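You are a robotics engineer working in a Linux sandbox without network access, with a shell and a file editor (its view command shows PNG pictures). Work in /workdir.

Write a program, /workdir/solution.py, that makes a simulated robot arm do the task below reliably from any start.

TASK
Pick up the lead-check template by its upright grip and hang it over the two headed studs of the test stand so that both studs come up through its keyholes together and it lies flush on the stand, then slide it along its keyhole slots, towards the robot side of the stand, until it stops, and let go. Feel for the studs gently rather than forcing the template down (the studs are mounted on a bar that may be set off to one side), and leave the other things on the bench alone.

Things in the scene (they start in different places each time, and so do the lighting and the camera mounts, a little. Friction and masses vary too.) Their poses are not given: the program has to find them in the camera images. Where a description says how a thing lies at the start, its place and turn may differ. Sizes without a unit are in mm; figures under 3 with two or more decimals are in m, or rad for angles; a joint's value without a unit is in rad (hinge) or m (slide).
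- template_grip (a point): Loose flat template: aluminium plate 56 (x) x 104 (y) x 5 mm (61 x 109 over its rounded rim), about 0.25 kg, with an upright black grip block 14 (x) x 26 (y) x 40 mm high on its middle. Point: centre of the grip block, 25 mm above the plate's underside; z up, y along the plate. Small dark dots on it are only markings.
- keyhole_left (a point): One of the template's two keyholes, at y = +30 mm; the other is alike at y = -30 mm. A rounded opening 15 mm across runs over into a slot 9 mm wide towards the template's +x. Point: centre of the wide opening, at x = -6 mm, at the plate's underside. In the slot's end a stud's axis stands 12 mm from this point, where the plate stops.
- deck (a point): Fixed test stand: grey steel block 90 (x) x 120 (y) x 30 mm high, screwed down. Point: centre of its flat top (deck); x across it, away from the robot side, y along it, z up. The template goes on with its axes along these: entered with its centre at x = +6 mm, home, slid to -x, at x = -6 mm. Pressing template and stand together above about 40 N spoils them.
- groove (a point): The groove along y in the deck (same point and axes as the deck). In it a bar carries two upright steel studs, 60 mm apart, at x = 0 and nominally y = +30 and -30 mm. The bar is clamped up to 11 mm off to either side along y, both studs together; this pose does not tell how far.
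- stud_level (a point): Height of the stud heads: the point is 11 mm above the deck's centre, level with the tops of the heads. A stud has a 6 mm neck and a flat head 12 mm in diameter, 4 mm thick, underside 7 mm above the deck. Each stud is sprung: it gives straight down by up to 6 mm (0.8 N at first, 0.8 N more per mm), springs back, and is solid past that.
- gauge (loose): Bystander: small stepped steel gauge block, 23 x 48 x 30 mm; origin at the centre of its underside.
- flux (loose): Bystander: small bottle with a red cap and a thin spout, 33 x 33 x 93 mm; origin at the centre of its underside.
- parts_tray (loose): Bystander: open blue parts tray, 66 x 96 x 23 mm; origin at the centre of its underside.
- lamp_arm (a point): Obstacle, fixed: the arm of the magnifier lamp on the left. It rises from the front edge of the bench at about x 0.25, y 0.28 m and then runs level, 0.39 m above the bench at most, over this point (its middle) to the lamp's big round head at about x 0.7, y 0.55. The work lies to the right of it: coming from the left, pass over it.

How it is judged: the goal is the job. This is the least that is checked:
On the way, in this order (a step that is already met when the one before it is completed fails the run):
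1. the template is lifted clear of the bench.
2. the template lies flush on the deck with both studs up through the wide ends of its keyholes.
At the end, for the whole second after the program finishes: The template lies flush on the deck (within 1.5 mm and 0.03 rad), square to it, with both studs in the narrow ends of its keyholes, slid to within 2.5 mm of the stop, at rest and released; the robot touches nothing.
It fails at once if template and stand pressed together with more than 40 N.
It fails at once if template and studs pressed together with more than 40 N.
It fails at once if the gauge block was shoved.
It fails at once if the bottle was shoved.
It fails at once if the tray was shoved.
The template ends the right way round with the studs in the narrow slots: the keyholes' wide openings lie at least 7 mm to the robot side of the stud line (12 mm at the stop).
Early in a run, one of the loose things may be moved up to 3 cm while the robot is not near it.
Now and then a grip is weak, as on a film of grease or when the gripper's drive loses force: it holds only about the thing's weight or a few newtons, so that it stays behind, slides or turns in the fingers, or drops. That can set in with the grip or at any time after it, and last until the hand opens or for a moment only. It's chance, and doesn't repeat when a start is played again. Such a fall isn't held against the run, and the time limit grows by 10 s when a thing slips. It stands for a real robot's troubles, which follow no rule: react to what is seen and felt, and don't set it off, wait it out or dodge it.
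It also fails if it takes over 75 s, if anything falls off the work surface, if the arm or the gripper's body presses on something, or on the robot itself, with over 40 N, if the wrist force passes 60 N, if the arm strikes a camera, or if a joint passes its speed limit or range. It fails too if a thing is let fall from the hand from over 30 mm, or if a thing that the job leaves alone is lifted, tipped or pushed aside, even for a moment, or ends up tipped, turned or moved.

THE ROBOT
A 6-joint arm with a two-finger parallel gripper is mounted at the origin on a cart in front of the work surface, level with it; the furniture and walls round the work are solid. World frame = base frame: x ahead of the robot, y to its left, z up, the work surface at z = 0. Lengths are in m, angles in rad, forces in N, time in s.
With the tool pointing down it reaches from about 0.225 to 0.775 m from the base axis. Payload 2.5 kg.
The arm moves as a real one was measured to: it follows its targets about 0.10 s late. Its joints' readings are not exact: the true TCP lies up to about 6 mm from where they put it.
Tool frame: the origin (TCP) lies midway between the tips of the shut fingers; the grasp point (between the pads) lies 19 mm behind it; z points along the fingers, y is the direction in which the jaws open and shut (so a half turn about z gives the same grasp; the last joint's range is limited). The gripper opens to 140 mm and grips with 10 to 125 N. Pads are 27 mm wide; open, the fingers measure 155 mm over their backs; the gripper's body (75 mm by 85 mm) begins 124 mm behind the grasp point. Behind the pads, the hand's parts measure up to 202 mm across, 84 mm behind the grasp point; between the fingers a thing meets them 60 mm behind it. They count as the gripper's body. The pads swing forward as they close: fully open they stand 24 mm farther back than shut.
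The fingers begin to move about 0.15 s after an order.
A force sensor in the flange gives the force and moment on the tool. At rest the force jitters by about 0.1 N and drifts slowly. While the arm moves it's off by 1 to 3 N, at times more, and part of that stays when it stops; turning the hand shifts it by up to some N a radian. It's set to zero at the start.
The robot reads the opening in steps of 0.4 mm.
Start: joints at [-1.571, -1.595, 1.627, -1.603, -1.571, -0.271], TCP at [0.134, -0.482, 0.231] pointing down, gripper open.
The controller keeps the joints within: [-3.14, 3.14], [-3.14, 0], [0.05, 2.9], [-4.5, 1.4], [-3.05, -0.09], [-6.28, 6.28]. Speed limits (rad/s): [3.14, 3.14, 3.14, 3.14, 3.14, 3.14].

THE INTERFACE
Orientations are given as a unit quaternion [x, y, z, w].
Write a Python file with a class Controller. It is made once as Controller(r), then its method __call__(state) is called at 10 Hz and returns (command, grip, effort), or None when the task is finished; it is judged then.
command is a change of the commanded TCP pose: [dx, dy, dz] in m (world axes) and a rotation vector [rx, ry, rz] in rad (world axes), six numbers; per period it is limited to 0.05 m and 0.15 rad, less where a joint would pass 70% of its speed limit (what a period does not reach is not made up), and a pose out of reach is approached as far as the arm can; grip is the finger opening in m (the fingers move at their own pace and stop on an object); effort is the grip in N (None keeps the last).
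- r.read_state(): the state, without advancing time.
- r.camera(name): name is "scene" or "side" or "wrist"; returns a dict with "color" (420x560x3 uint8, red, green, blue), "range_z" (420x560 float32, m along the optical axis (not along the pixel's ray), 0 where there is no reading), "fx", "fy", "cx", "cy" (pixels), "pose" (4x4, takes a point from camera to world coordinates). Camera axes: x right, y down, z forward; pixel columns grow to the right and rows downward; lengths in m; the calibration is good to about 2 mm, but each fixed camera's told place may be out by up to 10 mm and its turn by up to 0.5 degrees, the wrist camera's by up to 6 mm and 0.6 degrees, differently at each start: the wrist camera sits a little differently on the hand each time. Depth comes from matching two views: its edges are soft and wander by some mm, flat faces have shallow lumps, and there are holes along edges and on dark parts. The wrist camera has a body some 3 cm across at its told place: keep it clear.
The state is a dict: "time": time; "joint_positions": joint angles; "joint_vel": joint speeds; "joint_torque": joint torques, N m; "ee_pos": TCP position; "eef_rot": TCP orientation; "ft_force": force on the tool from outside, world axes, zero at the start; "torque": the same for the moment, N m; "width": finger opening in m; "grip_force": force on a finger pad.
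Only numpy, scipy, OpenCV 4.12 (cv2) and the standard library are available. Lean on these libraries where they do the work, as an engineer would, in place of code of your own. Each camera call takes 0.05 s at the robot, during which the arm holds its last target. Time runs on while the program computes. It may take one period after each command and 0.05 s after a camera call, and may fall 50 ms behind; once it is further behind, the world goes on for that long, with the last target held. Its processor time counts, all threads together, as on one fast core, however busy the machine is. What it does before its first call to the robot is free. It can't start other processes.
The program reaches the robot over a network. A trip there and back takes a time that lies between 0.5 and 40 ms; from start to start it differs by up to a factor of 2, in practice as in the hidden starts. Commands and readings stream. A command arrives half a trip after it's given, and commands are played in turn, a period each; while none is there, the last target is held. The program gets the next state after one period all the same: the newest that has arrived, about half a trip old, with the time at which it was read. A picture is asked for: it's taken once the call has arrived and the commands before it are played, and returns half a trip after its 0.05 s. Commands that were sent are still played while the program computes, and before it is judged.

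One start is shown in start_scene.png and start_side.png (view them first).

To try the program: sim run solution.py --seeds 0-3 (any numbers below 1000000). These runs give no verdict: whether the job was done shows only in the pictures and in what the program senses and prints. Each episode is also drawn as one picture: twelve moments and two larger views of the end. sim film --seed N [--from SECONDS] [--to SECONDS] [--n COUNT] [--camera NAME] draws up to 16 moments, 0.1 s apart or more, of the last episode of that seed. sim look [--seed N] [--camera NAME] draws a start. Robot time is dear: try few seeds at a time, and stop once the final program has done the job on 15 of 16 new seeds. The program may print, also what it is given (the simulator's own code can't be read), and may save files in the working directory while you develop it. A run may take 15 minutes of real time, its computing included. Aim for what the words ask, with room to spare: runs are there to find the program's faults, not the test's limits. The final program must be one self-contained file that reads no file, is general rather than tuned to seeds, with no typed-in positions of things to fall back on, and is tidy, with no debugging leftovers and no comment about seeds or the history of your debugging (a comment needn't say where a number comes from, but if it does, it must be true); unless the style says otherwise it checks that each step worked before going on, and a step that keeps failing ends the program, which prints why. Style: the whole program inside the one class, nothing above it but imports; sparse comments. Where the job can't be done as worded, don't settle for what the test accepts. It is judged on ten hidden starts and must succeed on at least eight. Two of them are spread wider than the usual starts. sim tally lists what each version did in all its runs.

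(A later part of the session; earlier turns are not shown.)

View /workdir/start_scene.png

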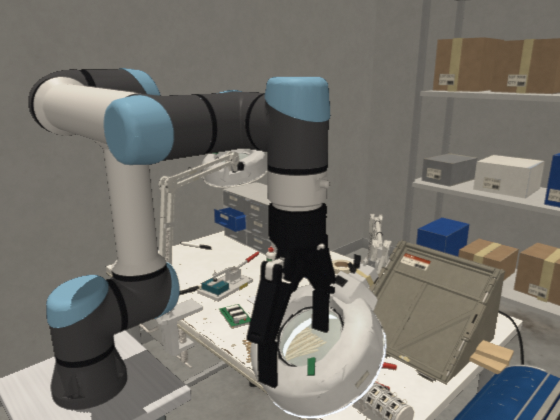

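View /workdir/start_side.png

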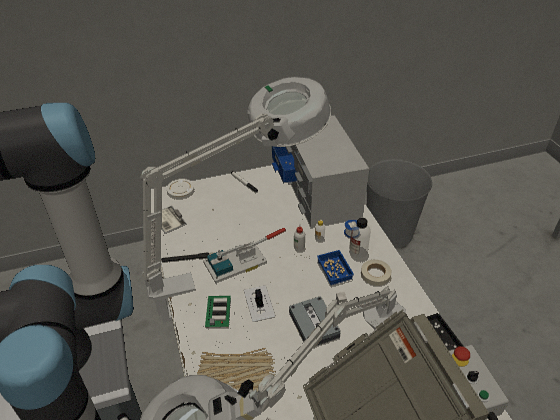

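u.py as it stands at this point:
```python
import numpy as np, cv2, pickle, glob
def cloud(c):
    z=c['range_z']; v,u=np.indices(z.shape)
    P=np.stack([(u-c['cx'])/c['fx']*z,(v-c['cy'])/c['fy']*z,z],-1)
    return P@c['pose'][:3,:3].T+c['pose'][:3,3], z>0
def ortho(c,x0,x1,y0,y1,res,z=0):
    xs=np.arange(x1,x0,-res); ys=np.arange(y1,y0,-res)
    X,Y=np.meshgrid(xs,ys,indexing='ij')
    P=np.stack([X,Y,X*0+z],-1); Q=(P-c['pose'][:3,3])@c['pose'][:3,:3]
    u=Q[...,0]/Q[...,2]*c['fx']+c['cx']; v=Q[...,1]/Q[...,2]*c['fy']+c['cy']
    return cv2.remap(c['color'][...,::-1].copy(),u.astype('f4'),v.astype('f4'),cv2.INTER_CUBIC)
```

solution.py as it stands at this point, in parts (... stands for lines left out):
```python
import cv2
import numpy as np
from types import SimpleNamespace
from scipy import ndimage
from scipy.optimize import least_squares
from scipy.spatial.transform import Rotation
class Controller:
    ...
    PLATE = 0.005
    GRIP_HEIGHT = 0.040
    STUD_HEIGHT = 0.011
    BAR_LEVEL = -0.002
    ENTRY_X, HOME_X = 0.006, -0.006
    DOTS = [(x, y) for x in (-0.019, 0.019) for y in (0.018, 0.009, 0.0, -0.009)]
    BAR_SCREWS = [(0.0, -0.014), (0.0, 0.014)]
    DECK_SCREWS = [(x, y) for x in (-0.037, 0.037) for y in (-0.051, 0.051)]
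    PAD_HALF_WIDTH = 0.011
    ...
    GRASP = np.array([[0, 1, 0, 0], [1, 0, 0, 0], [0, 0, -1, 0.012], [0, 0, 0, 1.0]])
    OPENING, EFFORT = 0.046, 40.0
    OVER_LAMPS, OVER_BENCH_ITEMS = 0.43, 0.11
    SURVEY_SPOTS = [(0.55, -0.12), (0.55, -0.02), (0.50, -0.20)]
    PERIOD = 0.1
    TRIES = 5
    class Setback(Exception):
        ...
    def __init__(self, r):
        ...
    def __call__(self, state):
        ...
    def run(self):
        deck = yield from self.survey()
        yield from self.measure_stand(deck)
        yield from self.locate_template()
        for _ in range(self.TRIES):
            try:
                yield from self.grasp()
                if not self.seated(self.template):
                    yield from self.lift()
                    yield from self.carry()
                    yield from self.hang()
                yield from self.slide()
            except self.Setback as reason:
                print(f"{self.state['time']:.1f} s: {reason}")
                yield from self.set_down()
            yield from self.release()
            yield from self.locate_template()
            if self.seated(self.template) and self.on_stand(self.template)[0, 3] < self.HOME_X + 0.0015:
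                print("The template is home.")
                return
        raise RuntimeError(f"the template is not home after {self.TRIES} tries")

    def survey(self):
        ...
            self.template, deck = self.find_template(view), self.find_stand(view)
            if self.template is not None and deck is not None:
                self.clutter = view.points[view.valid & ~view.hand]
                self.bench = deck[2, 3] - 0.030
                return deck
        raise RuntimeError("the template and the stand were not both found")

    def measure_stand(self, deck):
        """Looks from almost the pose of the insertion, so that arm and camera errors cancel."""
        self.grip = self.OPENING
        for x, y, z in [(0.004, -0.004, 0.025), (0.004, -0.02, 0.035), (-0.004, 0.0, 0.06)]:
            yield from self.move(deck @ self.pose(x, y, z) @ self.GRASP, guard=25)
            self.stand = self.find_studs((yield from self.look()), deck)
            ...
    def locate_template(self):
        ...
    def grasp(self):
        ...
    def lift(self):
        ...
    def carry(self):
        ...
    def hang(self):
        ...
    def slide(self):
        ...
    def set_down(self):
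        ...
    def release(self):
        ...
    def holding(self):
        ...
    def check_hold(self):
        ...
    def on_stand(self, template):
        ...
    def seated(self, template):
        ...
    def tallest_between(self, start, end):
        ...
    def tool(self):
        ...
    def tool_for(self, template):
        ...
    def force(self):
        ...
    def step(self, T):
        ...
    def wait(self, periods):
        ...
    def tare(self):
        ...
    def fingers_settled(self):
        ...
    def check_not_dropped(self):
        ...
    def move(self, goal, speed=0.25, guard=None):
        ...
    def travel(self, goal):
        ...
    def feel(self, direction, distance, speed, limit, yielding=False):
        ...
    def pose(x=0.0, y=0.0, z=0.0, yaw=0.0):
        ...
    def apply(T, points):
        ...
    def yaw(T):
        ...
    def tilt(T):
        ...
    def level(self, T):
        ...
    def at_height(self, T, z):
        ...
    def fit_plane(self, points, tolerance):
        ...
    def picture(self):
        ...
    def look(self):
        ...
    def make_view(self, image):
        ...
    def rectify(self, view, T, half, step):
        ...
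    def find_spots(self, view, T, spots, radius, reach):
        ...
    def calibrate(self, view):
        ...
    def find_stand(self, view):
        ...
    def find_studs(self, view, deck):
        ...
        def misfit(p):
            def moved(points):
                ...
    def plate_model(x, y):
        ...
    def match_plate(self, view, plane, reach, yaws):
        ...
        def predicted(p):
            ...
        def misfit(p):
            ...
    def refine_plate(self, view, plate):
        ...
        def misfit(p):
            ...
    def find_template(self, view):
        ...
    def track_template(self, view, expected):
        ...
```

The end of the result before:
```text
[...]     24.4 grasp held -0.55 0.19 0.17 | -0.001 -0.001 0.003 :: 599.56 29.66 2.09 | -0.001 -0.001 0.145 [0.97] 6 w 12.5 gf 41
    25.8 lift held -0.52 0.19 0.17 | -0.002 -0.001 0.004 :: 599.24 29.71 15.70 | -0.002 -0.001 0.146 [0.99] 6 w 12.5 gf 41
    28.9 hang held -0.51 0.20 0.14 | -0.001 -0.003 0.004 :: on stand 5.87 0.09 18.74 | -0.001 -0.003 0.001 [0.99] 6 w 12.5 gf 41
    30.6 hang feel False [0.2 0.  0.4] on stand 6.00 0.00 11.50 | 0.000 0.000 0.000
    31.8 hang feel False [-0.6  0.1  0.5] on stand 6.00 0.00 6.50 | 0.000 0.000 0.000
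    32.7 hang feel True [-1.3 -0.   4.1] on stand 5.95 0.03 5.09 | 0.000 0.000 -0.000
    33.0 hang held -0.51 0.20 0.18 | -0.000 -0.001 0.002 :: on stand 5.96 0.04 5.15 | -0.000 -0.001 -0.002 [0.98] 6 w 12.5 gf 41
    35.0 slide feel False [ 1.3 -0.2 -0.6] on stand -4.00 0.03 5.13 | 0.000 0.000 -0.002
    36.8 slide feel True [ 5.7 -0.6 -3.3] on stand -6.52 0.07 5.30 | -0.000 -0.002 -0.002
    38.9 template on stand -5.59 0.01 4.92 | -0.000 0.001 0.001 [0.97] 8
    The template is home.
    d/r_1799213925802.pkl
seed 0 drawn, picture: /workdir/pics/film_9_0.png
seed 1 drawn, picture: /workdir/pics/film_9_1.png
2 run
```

```bash
cd /workdir; cat > tr.py <<'E'
from u import *
import sys
np.set_printoptions(suppress=True,linewidth=200)
d=pickle.load(open(sys.argv[1],'rb'))
for ph,st,T,z in d['trace']:
    if float(sys.argv[2])<=st['time']<=float(sys.argv[3]): print('%.2f'%st['time'],ph,(T[:3,3]*1000).round(2),(st['ee_pos']*1000).round(2),(st['ft_force']-z).round(1),'%.1f %.0f'%(st['width']*1000,st['grip_force']))
E
cat > im.py <<'E'
from u import *
import sys
d=pickle.load(open(sys.argv[1],'rb'))
ims=[]
for ph,t,c,h in d['images']:
    if len(sys.argv)>2 and t<float(sys.argv[2]): continue
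    im=cv2.resize(np.clip(c['color'][110:310,160:360,::-1]*1.25,0,255).astype('u1'),None,fx=2,fy=2,interpolation=cv2.INTER_CUBIC)
    cv2.putText(im,'%s %.1f'%(ph,t),(5,20),0,.6,(0,0,255),2); ims.append(im)
while len(ims)%4: ims.append(ims[0]*0)
cv2.imwrite('o1.png',np.vstack([np.hstack(ims[i:i+4]) for i in range(0,len(ims),4)]))
E
python3 tr.py d/r_1799213927826.pkl 22 37.5; python3 im.py d/r_1799213927826.pkl; python3 -c "
import pickle,glob
for f in glob.glob('d/r_*'):
    for ph,p in pickle.load(open(f,'rb'))['spots']:
        if ph=='measure_stand': print((p*1000).round(2).tolist())"
```

View /workdir/o1.png

View /workdir/pics/film_9_1.png

```text
22.07 grasp [565.66   5.16  54.52] [565.7    5.15  59.05] [ 0.  -0.2  0.6] 46.1 0
22.17 grasp [565.66   5.16  50.91] [565.71   5.16  57.31] [-0.4 -0.1  0.2] 46.1 0
22.27 grasp [565.66   5.16  46.71] [565.71   5.14  54.57] [-0.4  0.1  0.6] 46.1 0
22.37 grasp [565.66   5.16  42.12] [565.69   5.15  51.03] [-0.3  0.8  0.4] 46.1 0
22.47 grasp [565.66   5.16  37.33] [565.69   5.15  46.9 ] [-0.7  0.1  0.1] 46.1 0
22.57 grasp [565.66   5.16  32.54] [565.68   5.14  42.35] [-0.4 -0.3  0.6] 46.1 0
22.67 grasp [565.66   5.16  27.95] [565.65   5.16  37.58] [-0.4 -0.4  0.2] 46.1 0
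22.77 grasp [565.66   5.16  23.75] [565.67   5.15  32.85] [-0.5 -0.2  0.7] 46.1 0
22.87 grasp [565.66   5.16  20.14] [565.67   5.15  28.29] [0.3 0.7 0. ] 46.1 0
22.97 grasp [565.66   5.16  17.32] [565.64   5.16  24.08] [-0.9 -0.6 -0. ] 46.1 0
23.07 grasp [565.66   5.16  15.48] [565.65   5.16  20.47] [-0.8 -0.4  0.6] 46.1 0
23.17 grasp [565.66   5.16  14.83] [565.62   5.16  17.63] [-0.6  0.2 -0.3] 46.1 0
23.27 grasp [565.66   5.16  14.83] [565.6    5.17  15.75] [-0.6 -0.  -0.1] 46.1 0
23.37 grasp [565.66   5.16  14.83] [565.61   5.16  14.95] [-0.2  0.1  0.3] 46.1 0
23.47 grasp [565.66   5.16  14.83] [565.65   5.15  14.84] [-0.4 -0.1  0.1] 40.1 0
23.57 grasp [565.66   5.16  14.83] [565.66   5.15  14.83] [-0.2 -0.   0.1] 15.5 0
23.67 grasp [565.66   5.16  14.83] [565.87   5.11  15.05] [-0.  -0.3  2.2] 12.1 41
23.77 grasp [565.66   5.16  14.83] [565.86   5.12  15.05] [ 0.1 -0.3  2.3] 12.1 41
23.87 grasp [565.66   5.16  14.83] [565.86   5.12  15.04] [-0.1 -0.1  2.4] 12.1 41
23.97 grasp [565.66   5.16  14.83] [565.86   5.12  15.05] [-0.  -0.2  2.4] 12.1 41
24.07 grasp [565.66   5.16  14.83] [565.86   5.12  15.04] [-0.1 -0.2  2.5] 12.1 41
24.17 lift [565.66   5.16  14.83] [565.86   5.11  15.04] [ 0.  -0.2  2.4] 12.1 41
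24.33 lift [565.66   5.16  14.83] [565.86   5.11  15.04] [ 0.2 -0.4  2.4] 12.1 41
24.43 lift [565.66   5.16  14.83] [565.85   5.12  15.04] [ 0.3 -0.4  2.3] 12.1 41
24.53 lift [565.66   5.16  14.83] [565.86   5.11  15.04] [ 0.1 -0.4  2.4] 12.1 41
24.63 lift [565.66   5.16  15.87] [565.85   5.13  15.03] [-0.   0.1 -0.1] 12.1 41
24.73 lift [565.66   5.16  18.46] [565.76   5.13  15.12] [-0.3 -0.1 -3.7] 12.1 41
24.83 lift [565.66   5.16  21.83] [565.36   5.22  15.8 ] [-0.4  0.3 -5.8] 12.1 41
24.93 lift [565.66   5.16  25.2 ] [565.36   5.21  18.15] [-0.4  0.6 -6. ] 12.1 41
25.03 lift [565.66   5.16  27.79] [565.41   5.21  21.37] [-0.1  0.2 -6.4] 12.1 41
25.13 lift [565.66   5.16  28.83] [565.46   5.19  24.65] [-0.2  0.1 -5.9] 12.1 41
25.23 lift [565.66   5.16  28.83] [565.49   5.19  27.17] [-0.1 -0.4 -5.6] 12.1 41
25.33 lift [565.66   5.16  28.83] [565.49   5.2   28.36] [-0.6  0.3 -5.8] 12.1 41
25.43 lift [565.66   5.16  28.83] [565.47   5.19  28.57] [-0.3  0.3 -5.7] 12.1 41
25.53 carry [565.66   5.16  32.87] [565.43   5.22  28.57] [-0.4  0.3 -5.7] 12.1 41
25.70 carry [565.66   5.16  42.52] [565.29   5.22  29.11] [-0.7 -0.1 -6.1] 12.1 41
25.80 carry [565.66   5.16  54.03] [565.2    5.25  33.14] [-0.9  0.  -7.3] 12.1 41
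25.90 carry [565.66   5.16  63.67] [565.32   5.22  41.95] [-0.3  0.3 -6.7] 12.1 41
26.00 carry [565.66   5.16  67.72] [565.49   5.18  52.84] [-0.7  0.2 -5.4] 12.1 41
26.10 carry [566.59   2.47  67.72] [565.67   5.16  62.09] [-0.1 -0.2 -4.2] 12.1 41
26.20 carry [569.18  -5.01  67.72] [565.82   4.78  66.68] [-0.9  0.2 -5.7] 12.1 41
26.30 carry [573.12 -16.4   67.72] [566.67   1.95  67.47] [-0.5  1.4 -6.2] 12.1 41
26.40 carry [578.13 -30.85  67.72] [569.1   -5.11  67.5 ] [-0.1  0.2 -5.3] 12.1 41
26.50 carry [583.88 -47.47  67.72] [572.93 -16.12  67.43] [-0.4  1.  -5. ] 12.1 41
26.60 carry [590.09 -65.4   67.72] [577.85 -30.23  67.47] [-0.6  0.6 -4.7] 12.1 41
26.70 carry [596.45 -83.76  67.72] [583.55 -46.58  67.49] [ 0.1  0.5 -5.7] 12.1 41
26.80 carry [ 602.67 -101.69   67.72] [589.7  -64.3   67.49] [ 0.  -0.9 -5.1] 12.1 41
26.90 carry [ 608.42 -118.31   67.72] [596.   -82.5   67.47] [ 0.9 -1.  -6. ] 12.1 41
27.00 carry [ 613.43 -132.75   67.72] [ 602.15 -100.33   67.46] [ 0.8 -2.1 -4.7] 12.1 41
27.10 carry [ 617.37 -144.15   67.72] [ 607.86 -116.91   67.43] [ 3.7 -1.9 -5.6] 12.1 41
27.20 carry [ 619.96 -151.62   67.72] [ 612.83 -131.36   67.41] [ 2.  -2.7 -5.1] 12.1 41
27.30 carry [ 620.89 -154.31   67.72] [ 616.74 -142.83   67.38] [ 3.7 -2.9 -6.5] 12.1 41
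27.40 hang [ 620.89 -154.31   66.31] [ 619.33 -150.42   67.39] [ 3.6 -2.7 -5.2] 12.1 41
27.50 hang [ 620.89 -154.31   63.22] [ 620.5  -153.7    67.18] [ 3.6 -2.1 -4.8] 12.1 41
27.60 hang [ 620.89 -154.31   60.12] [ 620.72 -154.24   65.8 ] [ 3.3 -2.  -4.7] 12.1 41
27.70 hang [ 620.89 -154.31   58.72] [ 620.72 -154.23   63.07] [ 3.4 -2.4 -5.2] 12.1 41
27.80 hang [ 620.89 -154.31   58.72] [ 620.65 -154.2    60.21] [ 3.4 -2.3 -5.1] 12.1 41
27.90 hang [ 620.89 -154.31   58.72] [ 620.63 -154.19   58.67] [ 3.4 -2.5 -5.2] 12.1 41
28.00 hang [ 620.89 -154.31   58.72] [ 620.66 -154.21   58.39] [ 3.3 -2.3 -4.9] 12.1 41
28.10 hang [ 620.91 -154.34   58.75] [ 620.67 -154.2    58.38] [ 3.4 -2.4 -4.8] 12.1 41
28.27 hang [ 620.91 -154.34   58.75] [ 620.7  -154.23   58.41] [ 3.3 -2.2 -5.2] 12.1 41
28.37 hang [ 620.91 -154.34   58.75] [ 620.71 -154.24   58.42] [ 3.1 -2.4 -4.8] 12.1 41
28.47 hang [ 620.91 -154.34   58.75] [ 620.71 -154.23   58.44] [ 3.4 -2.2 -4.7] 12.1 41
28.57 hang [ 620.91 -154.34   58.75] [ 620.7  -154.23   58.44] [ 3.4 -2.4 -4.9] 12.1 41
28.67 hang [ 620.91 -154.34   58.  ] [ 620.72 -154.24   58.45] [ 0.   0.  -0.1] 12.1 41
28.77 hang [ 620.91 -154.34   57.25] [ 620.73 -154.26   58.34] [-0.2 -0.1  0.3] 12.1 41
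28.87 hang [ 620.91 -154.34   56.5 ] [ 620.72 -154.25   57.74] [-0.2  0.2  0.2] 12.1 41
28.97 hang [ 620.91 -154.34   55.75] [ 620.71 -154.24   56.98] [0.2 0.  0.4] 12.1 41
29.07 hang [ 620.91 -154.34   55.  ] [ 620.71 -154.24   56.24] [ 0.1 -0.4  0.2] 12.1 41
29.17 hang [ 620.91 -154.34   54.25] [ 620.71 -154.25   55.48] [ 0.2 -0.6  0. ] 12.1 41
29.27 hang [ 620.91 -154.34   53.5 ] [ 620.71 -154.25   54.73] [ 0.2 -0.3  0.1] 12.1 41
29.37 hang [ 620.91 -154.34   52.75] [ 620.71 -154.24   53.99] [ 0.1 -0.3  0.2] 12.1 41
29.47 hang [ 620.91 -154.34   52.  ] [ 620.71 -154.24   53.23] [0.2 0.  0.1] 12.1 41
29.57 hang [ 620.91 -154.34   51.25] [ 620.71 -154.24   52.48] [-0.2 -0.2  0. ] 12.1 41
29.67 hang [ 620.91 -154.34   51.25] [ 620.71 -154.22   51.73] [ 0.2 -0.1 -0.4] 12.1 41
29.77 hang [ 620.91 -154.34   51.25] [ 620.69 -154.23   51.08] [ 0.2  0.1 -0.3] 12.1 41
29.87 hang [ 620.91 -154.34   50.75] [ 620.7  -154.24   50.95] [0.1 0.1 0. ] 12.1 41
29.97 hang [ 620.91 -154.34   50.25] [ 620.72 -154.24   50.88] [0.3 0.4 0.1] 12.1 41
30.07 hang [ 620.91 -154.34   49.75] [ 620.72 -154.25   50.48] [ 0.3 -0.2 -0. ] 12.1 41
30.17 hang [ 620.91 -154.34   49.25] [ 620.71 -154.23   49.97] [ 0.5 -0.1  0.1] 12.1 41
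30.27 hang [ 620.91 -154.34   48.75] [ 620.71 -154.24   49.47] [0.3 0.1 0.2] 12.1 41
30.37 hang [ 620.91 -154.34   48.25] [ 620.7  -154.24   48.97] [ 0.3 -0.   0.1] 12.1 41
30.47 hang [ 620.91 -154.34   47.75] [ 620.7  -154.23   48.46] [ 0.5 -0.  -0. ] 12.1 41
30.57 hang [ 620.91 -154.34   47.25] [ 620.71 -154.23   47.96] [ 0.2 -0.4  0.2] 12.1 41
30.67 hang [ 620.91 -154.34   46.75] [ 620.71 -154.24   47.46] [ 0.2 -0.2  0.3] 12.1 41
30.77 hang [ 620.91 -154.34   46.25] [ 620.71 -154.23   46.98] [-0.  -0.   0.3] 12.1 41
30.87 hang [ 620.91 -154.34   46.25] [ 620.71 -154.24   46.47] [ 0.2 -0.1  0.6] 12.1 41
30.97 hang [ 620.91 -154.34   46.25] [ 620.69 -154.23   46.03] [ 0.1 -0.1  0.1] 12.1 41
31.07 hang [ 620.91 -154.34   46.05] [ 620.71 -154.24   45.95] [ 0.2 -0.2  0.4] 12.1 41
31.17 hang [ 620.91 -154.34   45.85] [ 620.71 -154.24   45.92] [ 0.1 -0.3  0.4] 12.1 41
31.27 hang [ 620.91 -154.34   45.65] [ 620.71 -154.24   45.76] [ 0.4 -0.2  0. ] 12.1 41
31.37 hang [ 620.91 -154.34   45.45] [ 620.7  -154.24   45.55] [ 0.2 -0.2  0.2] 12.1 41
31.47 hang [ 620.91 -154.34   45.25] [ 620.7  -154.24   45.35] [-0.   0.   0.3] 12.1 41
31.57 hang [ 620.91 -154.34   45.05] [ 620.7  -154.24   45.15] [ 0.2 -0.3  0.5] 12.1 41
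31.67 hang [ 620.91 -154.34   44.85] [ 620.76 -154.26   45.04] [-0.2 -0.3  1.7] 12.1 41
31.77 hang [ 620.91 -154.34   44.65] [ 620.8  -154.31   44.94] [-0.3 -0.2  3. ] 12.1 41
31.87 hang [ 620.85 -154.33   44.86] [ 620.85 -154.33   44.86] [-0.7 -0.3  4.3] 12.1 41
31.97 hang [ 620.85 -154.33   44.86] [ 620.89 -154.36   44.83] [-0.7 -0.4  4.9] 12.1 41
32.07 hang [ 620.85 -154.33   44.86] [ 620.87 -154.31   44.88] [ 0.1 -0.2  3.7] 12.1 41
32.17 hang [ 620.85 -154.33   44.86] [ 620.87 -154.31   44.9 ] [ 0.2 -0.1  3.7] 12.1 41
32.27 slide [ 620.85 -154.33   44.86] [ 620.86 -154.32   44.89] [-0.1 -0.2  3.7] 12.1 41
32.43 slide [ 620.85 -154.33   44.86] [ 620.86 -154.31   44.89] [ 0.2 -0.2  3.5] 12.1 41
32.53 slide [ 620.85 -154.33   44.86] [ 620.87 -154.31   44.9 ] [ 0.3 -0.3  3.5] 12.1 41
32.63 slide [ 620.85 -154.33   44.86] [ 620.86 -154.31   44.89] [ 0.3 -0.4  3.5] 12.1 41
32.73 slide [ 620.09 -154.44   44.86] [ 620.87 -154.32   44.89] [-0.1  0.   0. ] 12.1 41
32.83 slide [ 619.33 -154.54   44.86] [ 620.78 -154.32   44.91] [ 0.7  0.3 -0.2] 12.1 41
32.93 slide [ 618.57 -154.64   44.86] [ 620.21 -154.39   44.91] [ 0.6  0.  -0.1] 12.1 41
33.03 slide [ 617.81 -154.75   44.86] [ 619.46 -154.48   44.9 ] [ 0.6  0.3 -0.3] 12.1 41
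33.13 slide [ 617.05 -154.85   44.86] [ 618.71 -154.6    44.92] [ 1.1  0.7 -0.6] 12.1 41
33.23 slide [ 616.29 -154.95   44.86] [ 617.94 -154.7    44.91] [ 1.2  0.3 -0.3] 12.1 41
33.33 slide [ 615.53 -155.06   44.86] [ 617.2  -154.79   44.92] [ 1.2  0.5 -0.6] 12.1 41
33.43 slide [ 614.77 -155.16   44.86] [ 616.43 -154.89   44.92] [ 1.3  0.3 -0.2] 12.1 41
33.53 slide [ 614.01 -155.27   44.86] [ 615.67 -155.01   44.92] [ 0.9  0.4 -0.6] 12.1 41
33.63 slide [ 613.25 -155.37   44.86] [ 614.91 -155.12   44.92] [ 1.2  0.6 -1. ] 12.1 41
33.73 slide [ 612.49 -155.47   44.86] [ 614.15 -155.21   44.92] [ 1.   0.7 -0.8] 12.1 41
33.83 slide [ 611.73 -155.58   44.86] [ 613.4  -155.32   44.94] [ 1.5  0.4 -0.7] 12.1 41
33.93 slide [ 610.97 -155.68   44.86] [ 612.64 -155.42   44.92] [ 0.9  0.1 -0.5] 12.1 41
34.03 slide [ 610.97 -155.68   44.86] [ 611.87 -155.52   44.92] [ 0.8  0.2 -0.5] 12.1 41
34.13 slide [ 610.97 -155.68   44.86] [ 611.23 -155.62   44.92] [ 0.9  0.2 -0.7] 12.1 41
34.23 slide [ 610.77 -155.71   44.86] [ 611.08 -155.63   44.93] [ 1.2  0.4 -0.7] 12.1 41
34.33 slide [ 610.57 -155.74   44.86] [ 611.03 -155.64   44.92] [ 1.2  0.5 -0.8] 12.1 41
34.43 slide [ 610.37 -155.76   44.86] [ 610.87 -155.66   44.92] [ 1.1  0.4 -0.6] 12.1 41
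34.53 slide [ 610.18 -155.79   44.86] [ 610.69 -155.69   44.92] [ 1.   0.2 -0.5] 12.1 41
34.63 slide [ 609.98 -155.82   44.86] [ 610.48 -155.7    44.92] [ 1.1  0.4 -0.5] 12.1 41
34.73 slide [ 609.78 -155.84   44.86] [ 610.29 -155.75   44.93] [ 1.2  0.3 -0.3] 12.1 41
34.83 slide [ 609.58 -155.87   44.86] [ 610.09 -155.77   44.93] [ 1.3  0.4 -0.2] 12.1 41
34.93 slide [ 609.38 -155.9    44.86] [ 609.9  -155.81   44.93] [ 1.3  0.5 -0.6] 12.1 41
35.03 slide [ 609.18 -155.92   44.86] [ 609.69 -155.82   44.92] [ 1.2  0.5 -0.7] 12.1 41
35.13 slide [ 608.99 -155.95   44.86] [ 609.5  -155.85   44.92] [ 1.5  0.4 -0.8] 12.1 41
35.23 slide [ 608.79 -155.98   44.86] [ 609.29 -155.87   44.92] [ 1.4  0.5 -0.5] 12.1 41
35.33 slide [ 608.59 -156.01   44.86] [ 609.1  -155.91   44.91] [ 1.   0.4 -0.6] 12.1 41
35.43 slide [ 608.39 -156.03   44.86] [ 608.95 -155.93   44.94] [ 2.1  0.2 -1. ] 12.1 41
35.53 slide [ 608.19 -156.06   44.86] [ 608.86 -155.93   44.95] [ 3.   0.2 -1.6] 12.1 41
35.63 slide [ 608.   -156.09   44.86] [ 608.78 -155.92   44.97] [ 4.1  0.3 -2.1] 12.1 41
35.73 slide [ 607.8  -156.11   44.85] [ 608.69 -155.93   45.  ] [ 5.1  0.5 -2.3] 12.1 41
35.83 slide [ 607.6  -156.14   44.84] [ 608.62 -155.92   45.04] [ 5.8  0.7 -2.8] 12.1 41
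35.93 slide [ 608.55 -155.94   45.08] [ 608.55 -155.94   45.08] [ 6.7  0.7 -3.2] 12.1 41
36.03 release [ 608.55 -155.94   45.08] [ 608.58 -155.87   45.1 ] [ 6.2  0.8 -3.1] 12.1 41
36.13 release [ 608.55 -155.94   45.08] [ 608.78 -155.75   45.09] [ 3.5  0.6 -2.5] 12.1 41
36.23 release [ 608.55 -155.94   45.08] [ 608.67 -155.8    45.04] [ 0.4 -0.1 -1.1] 18.1 0
36.33 release [ 608.55 -155.94   45.08] [ 608.55 -155.92   45.07] [ 0.4  0.3 -0.9] 43.1 0
36.43 release [ 608.55 -155.94   45.08] [ 608.55 -155.94   45.08] [ 0.5  0.3 -1.1] 46.1 0
36.53 release [ 608.55 -155.94   45.08] [ 608.54 -155.94   45.08] [ 0.6  0.3 -1.2] 46.1 0
36.63 release [ 608.54 -155.94   47.29] [ 608.54 -155.95   45.09] [ 0.3  0.3 -0.9] 46.1 0
36.73 release [ 608.53 -155.94   53.01] [ 608.47 -155.91   45.36] [ 0.2  0.5 -1.6] 46.1 0
36.83 release [ 608.52 -155.94   60.82] [ 608.42 -155.89   47.64] [ 0.2  0.2 -1.4] 46.1 0
36.93 release [ 608.5  -155.95   69.33] [ 608.43 -155.9    52.96] [ 0.1  1.2 -2.2] 46.1 0
37.03 release [ 608.49 -155.95   77.15] [ 608.48 -155.94   60.46] [ 0.6 -0.5 -2. ] 46.1 0
37.13 release [ 608.48 -155.95   82.86] [ 608.53 -155.98   68.75] [-0.2 -0.3 -1.6] 46.1 0
37.23 release [ 608.48 -155.95   85.08] [ 608.57 -156.     76.41] [ 0.   0.  -1.1] 46.1 0
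37.33 locate_template [ 608.48 -155.95   88.97] [ 608.62 -156.02   82.09] [ 0.3  0.3 -0.8] 46.1 0
37.43 locate_template [ 608.48 -155.95   97.54] [ 608.49 -155.96   85.16] [ 0.3  0.1 -1.6] 46.1 0
[[[0.0, -14.0], [-0.8, -14.82]], [[0.0, 14.0], [-0.61, 13.26]]]
[[[-37.0, 46.64], [-37.72, 45.18]], [[37.0, 46.64], [36.42, 45.14]]]
[[[0.0, -14.0], [-0.44, -14.02]], [[0.0, 14.0], [-0.57, 14.58]]]
[[[-37.0, 56.43], [-38.01, 54.77]]]
```

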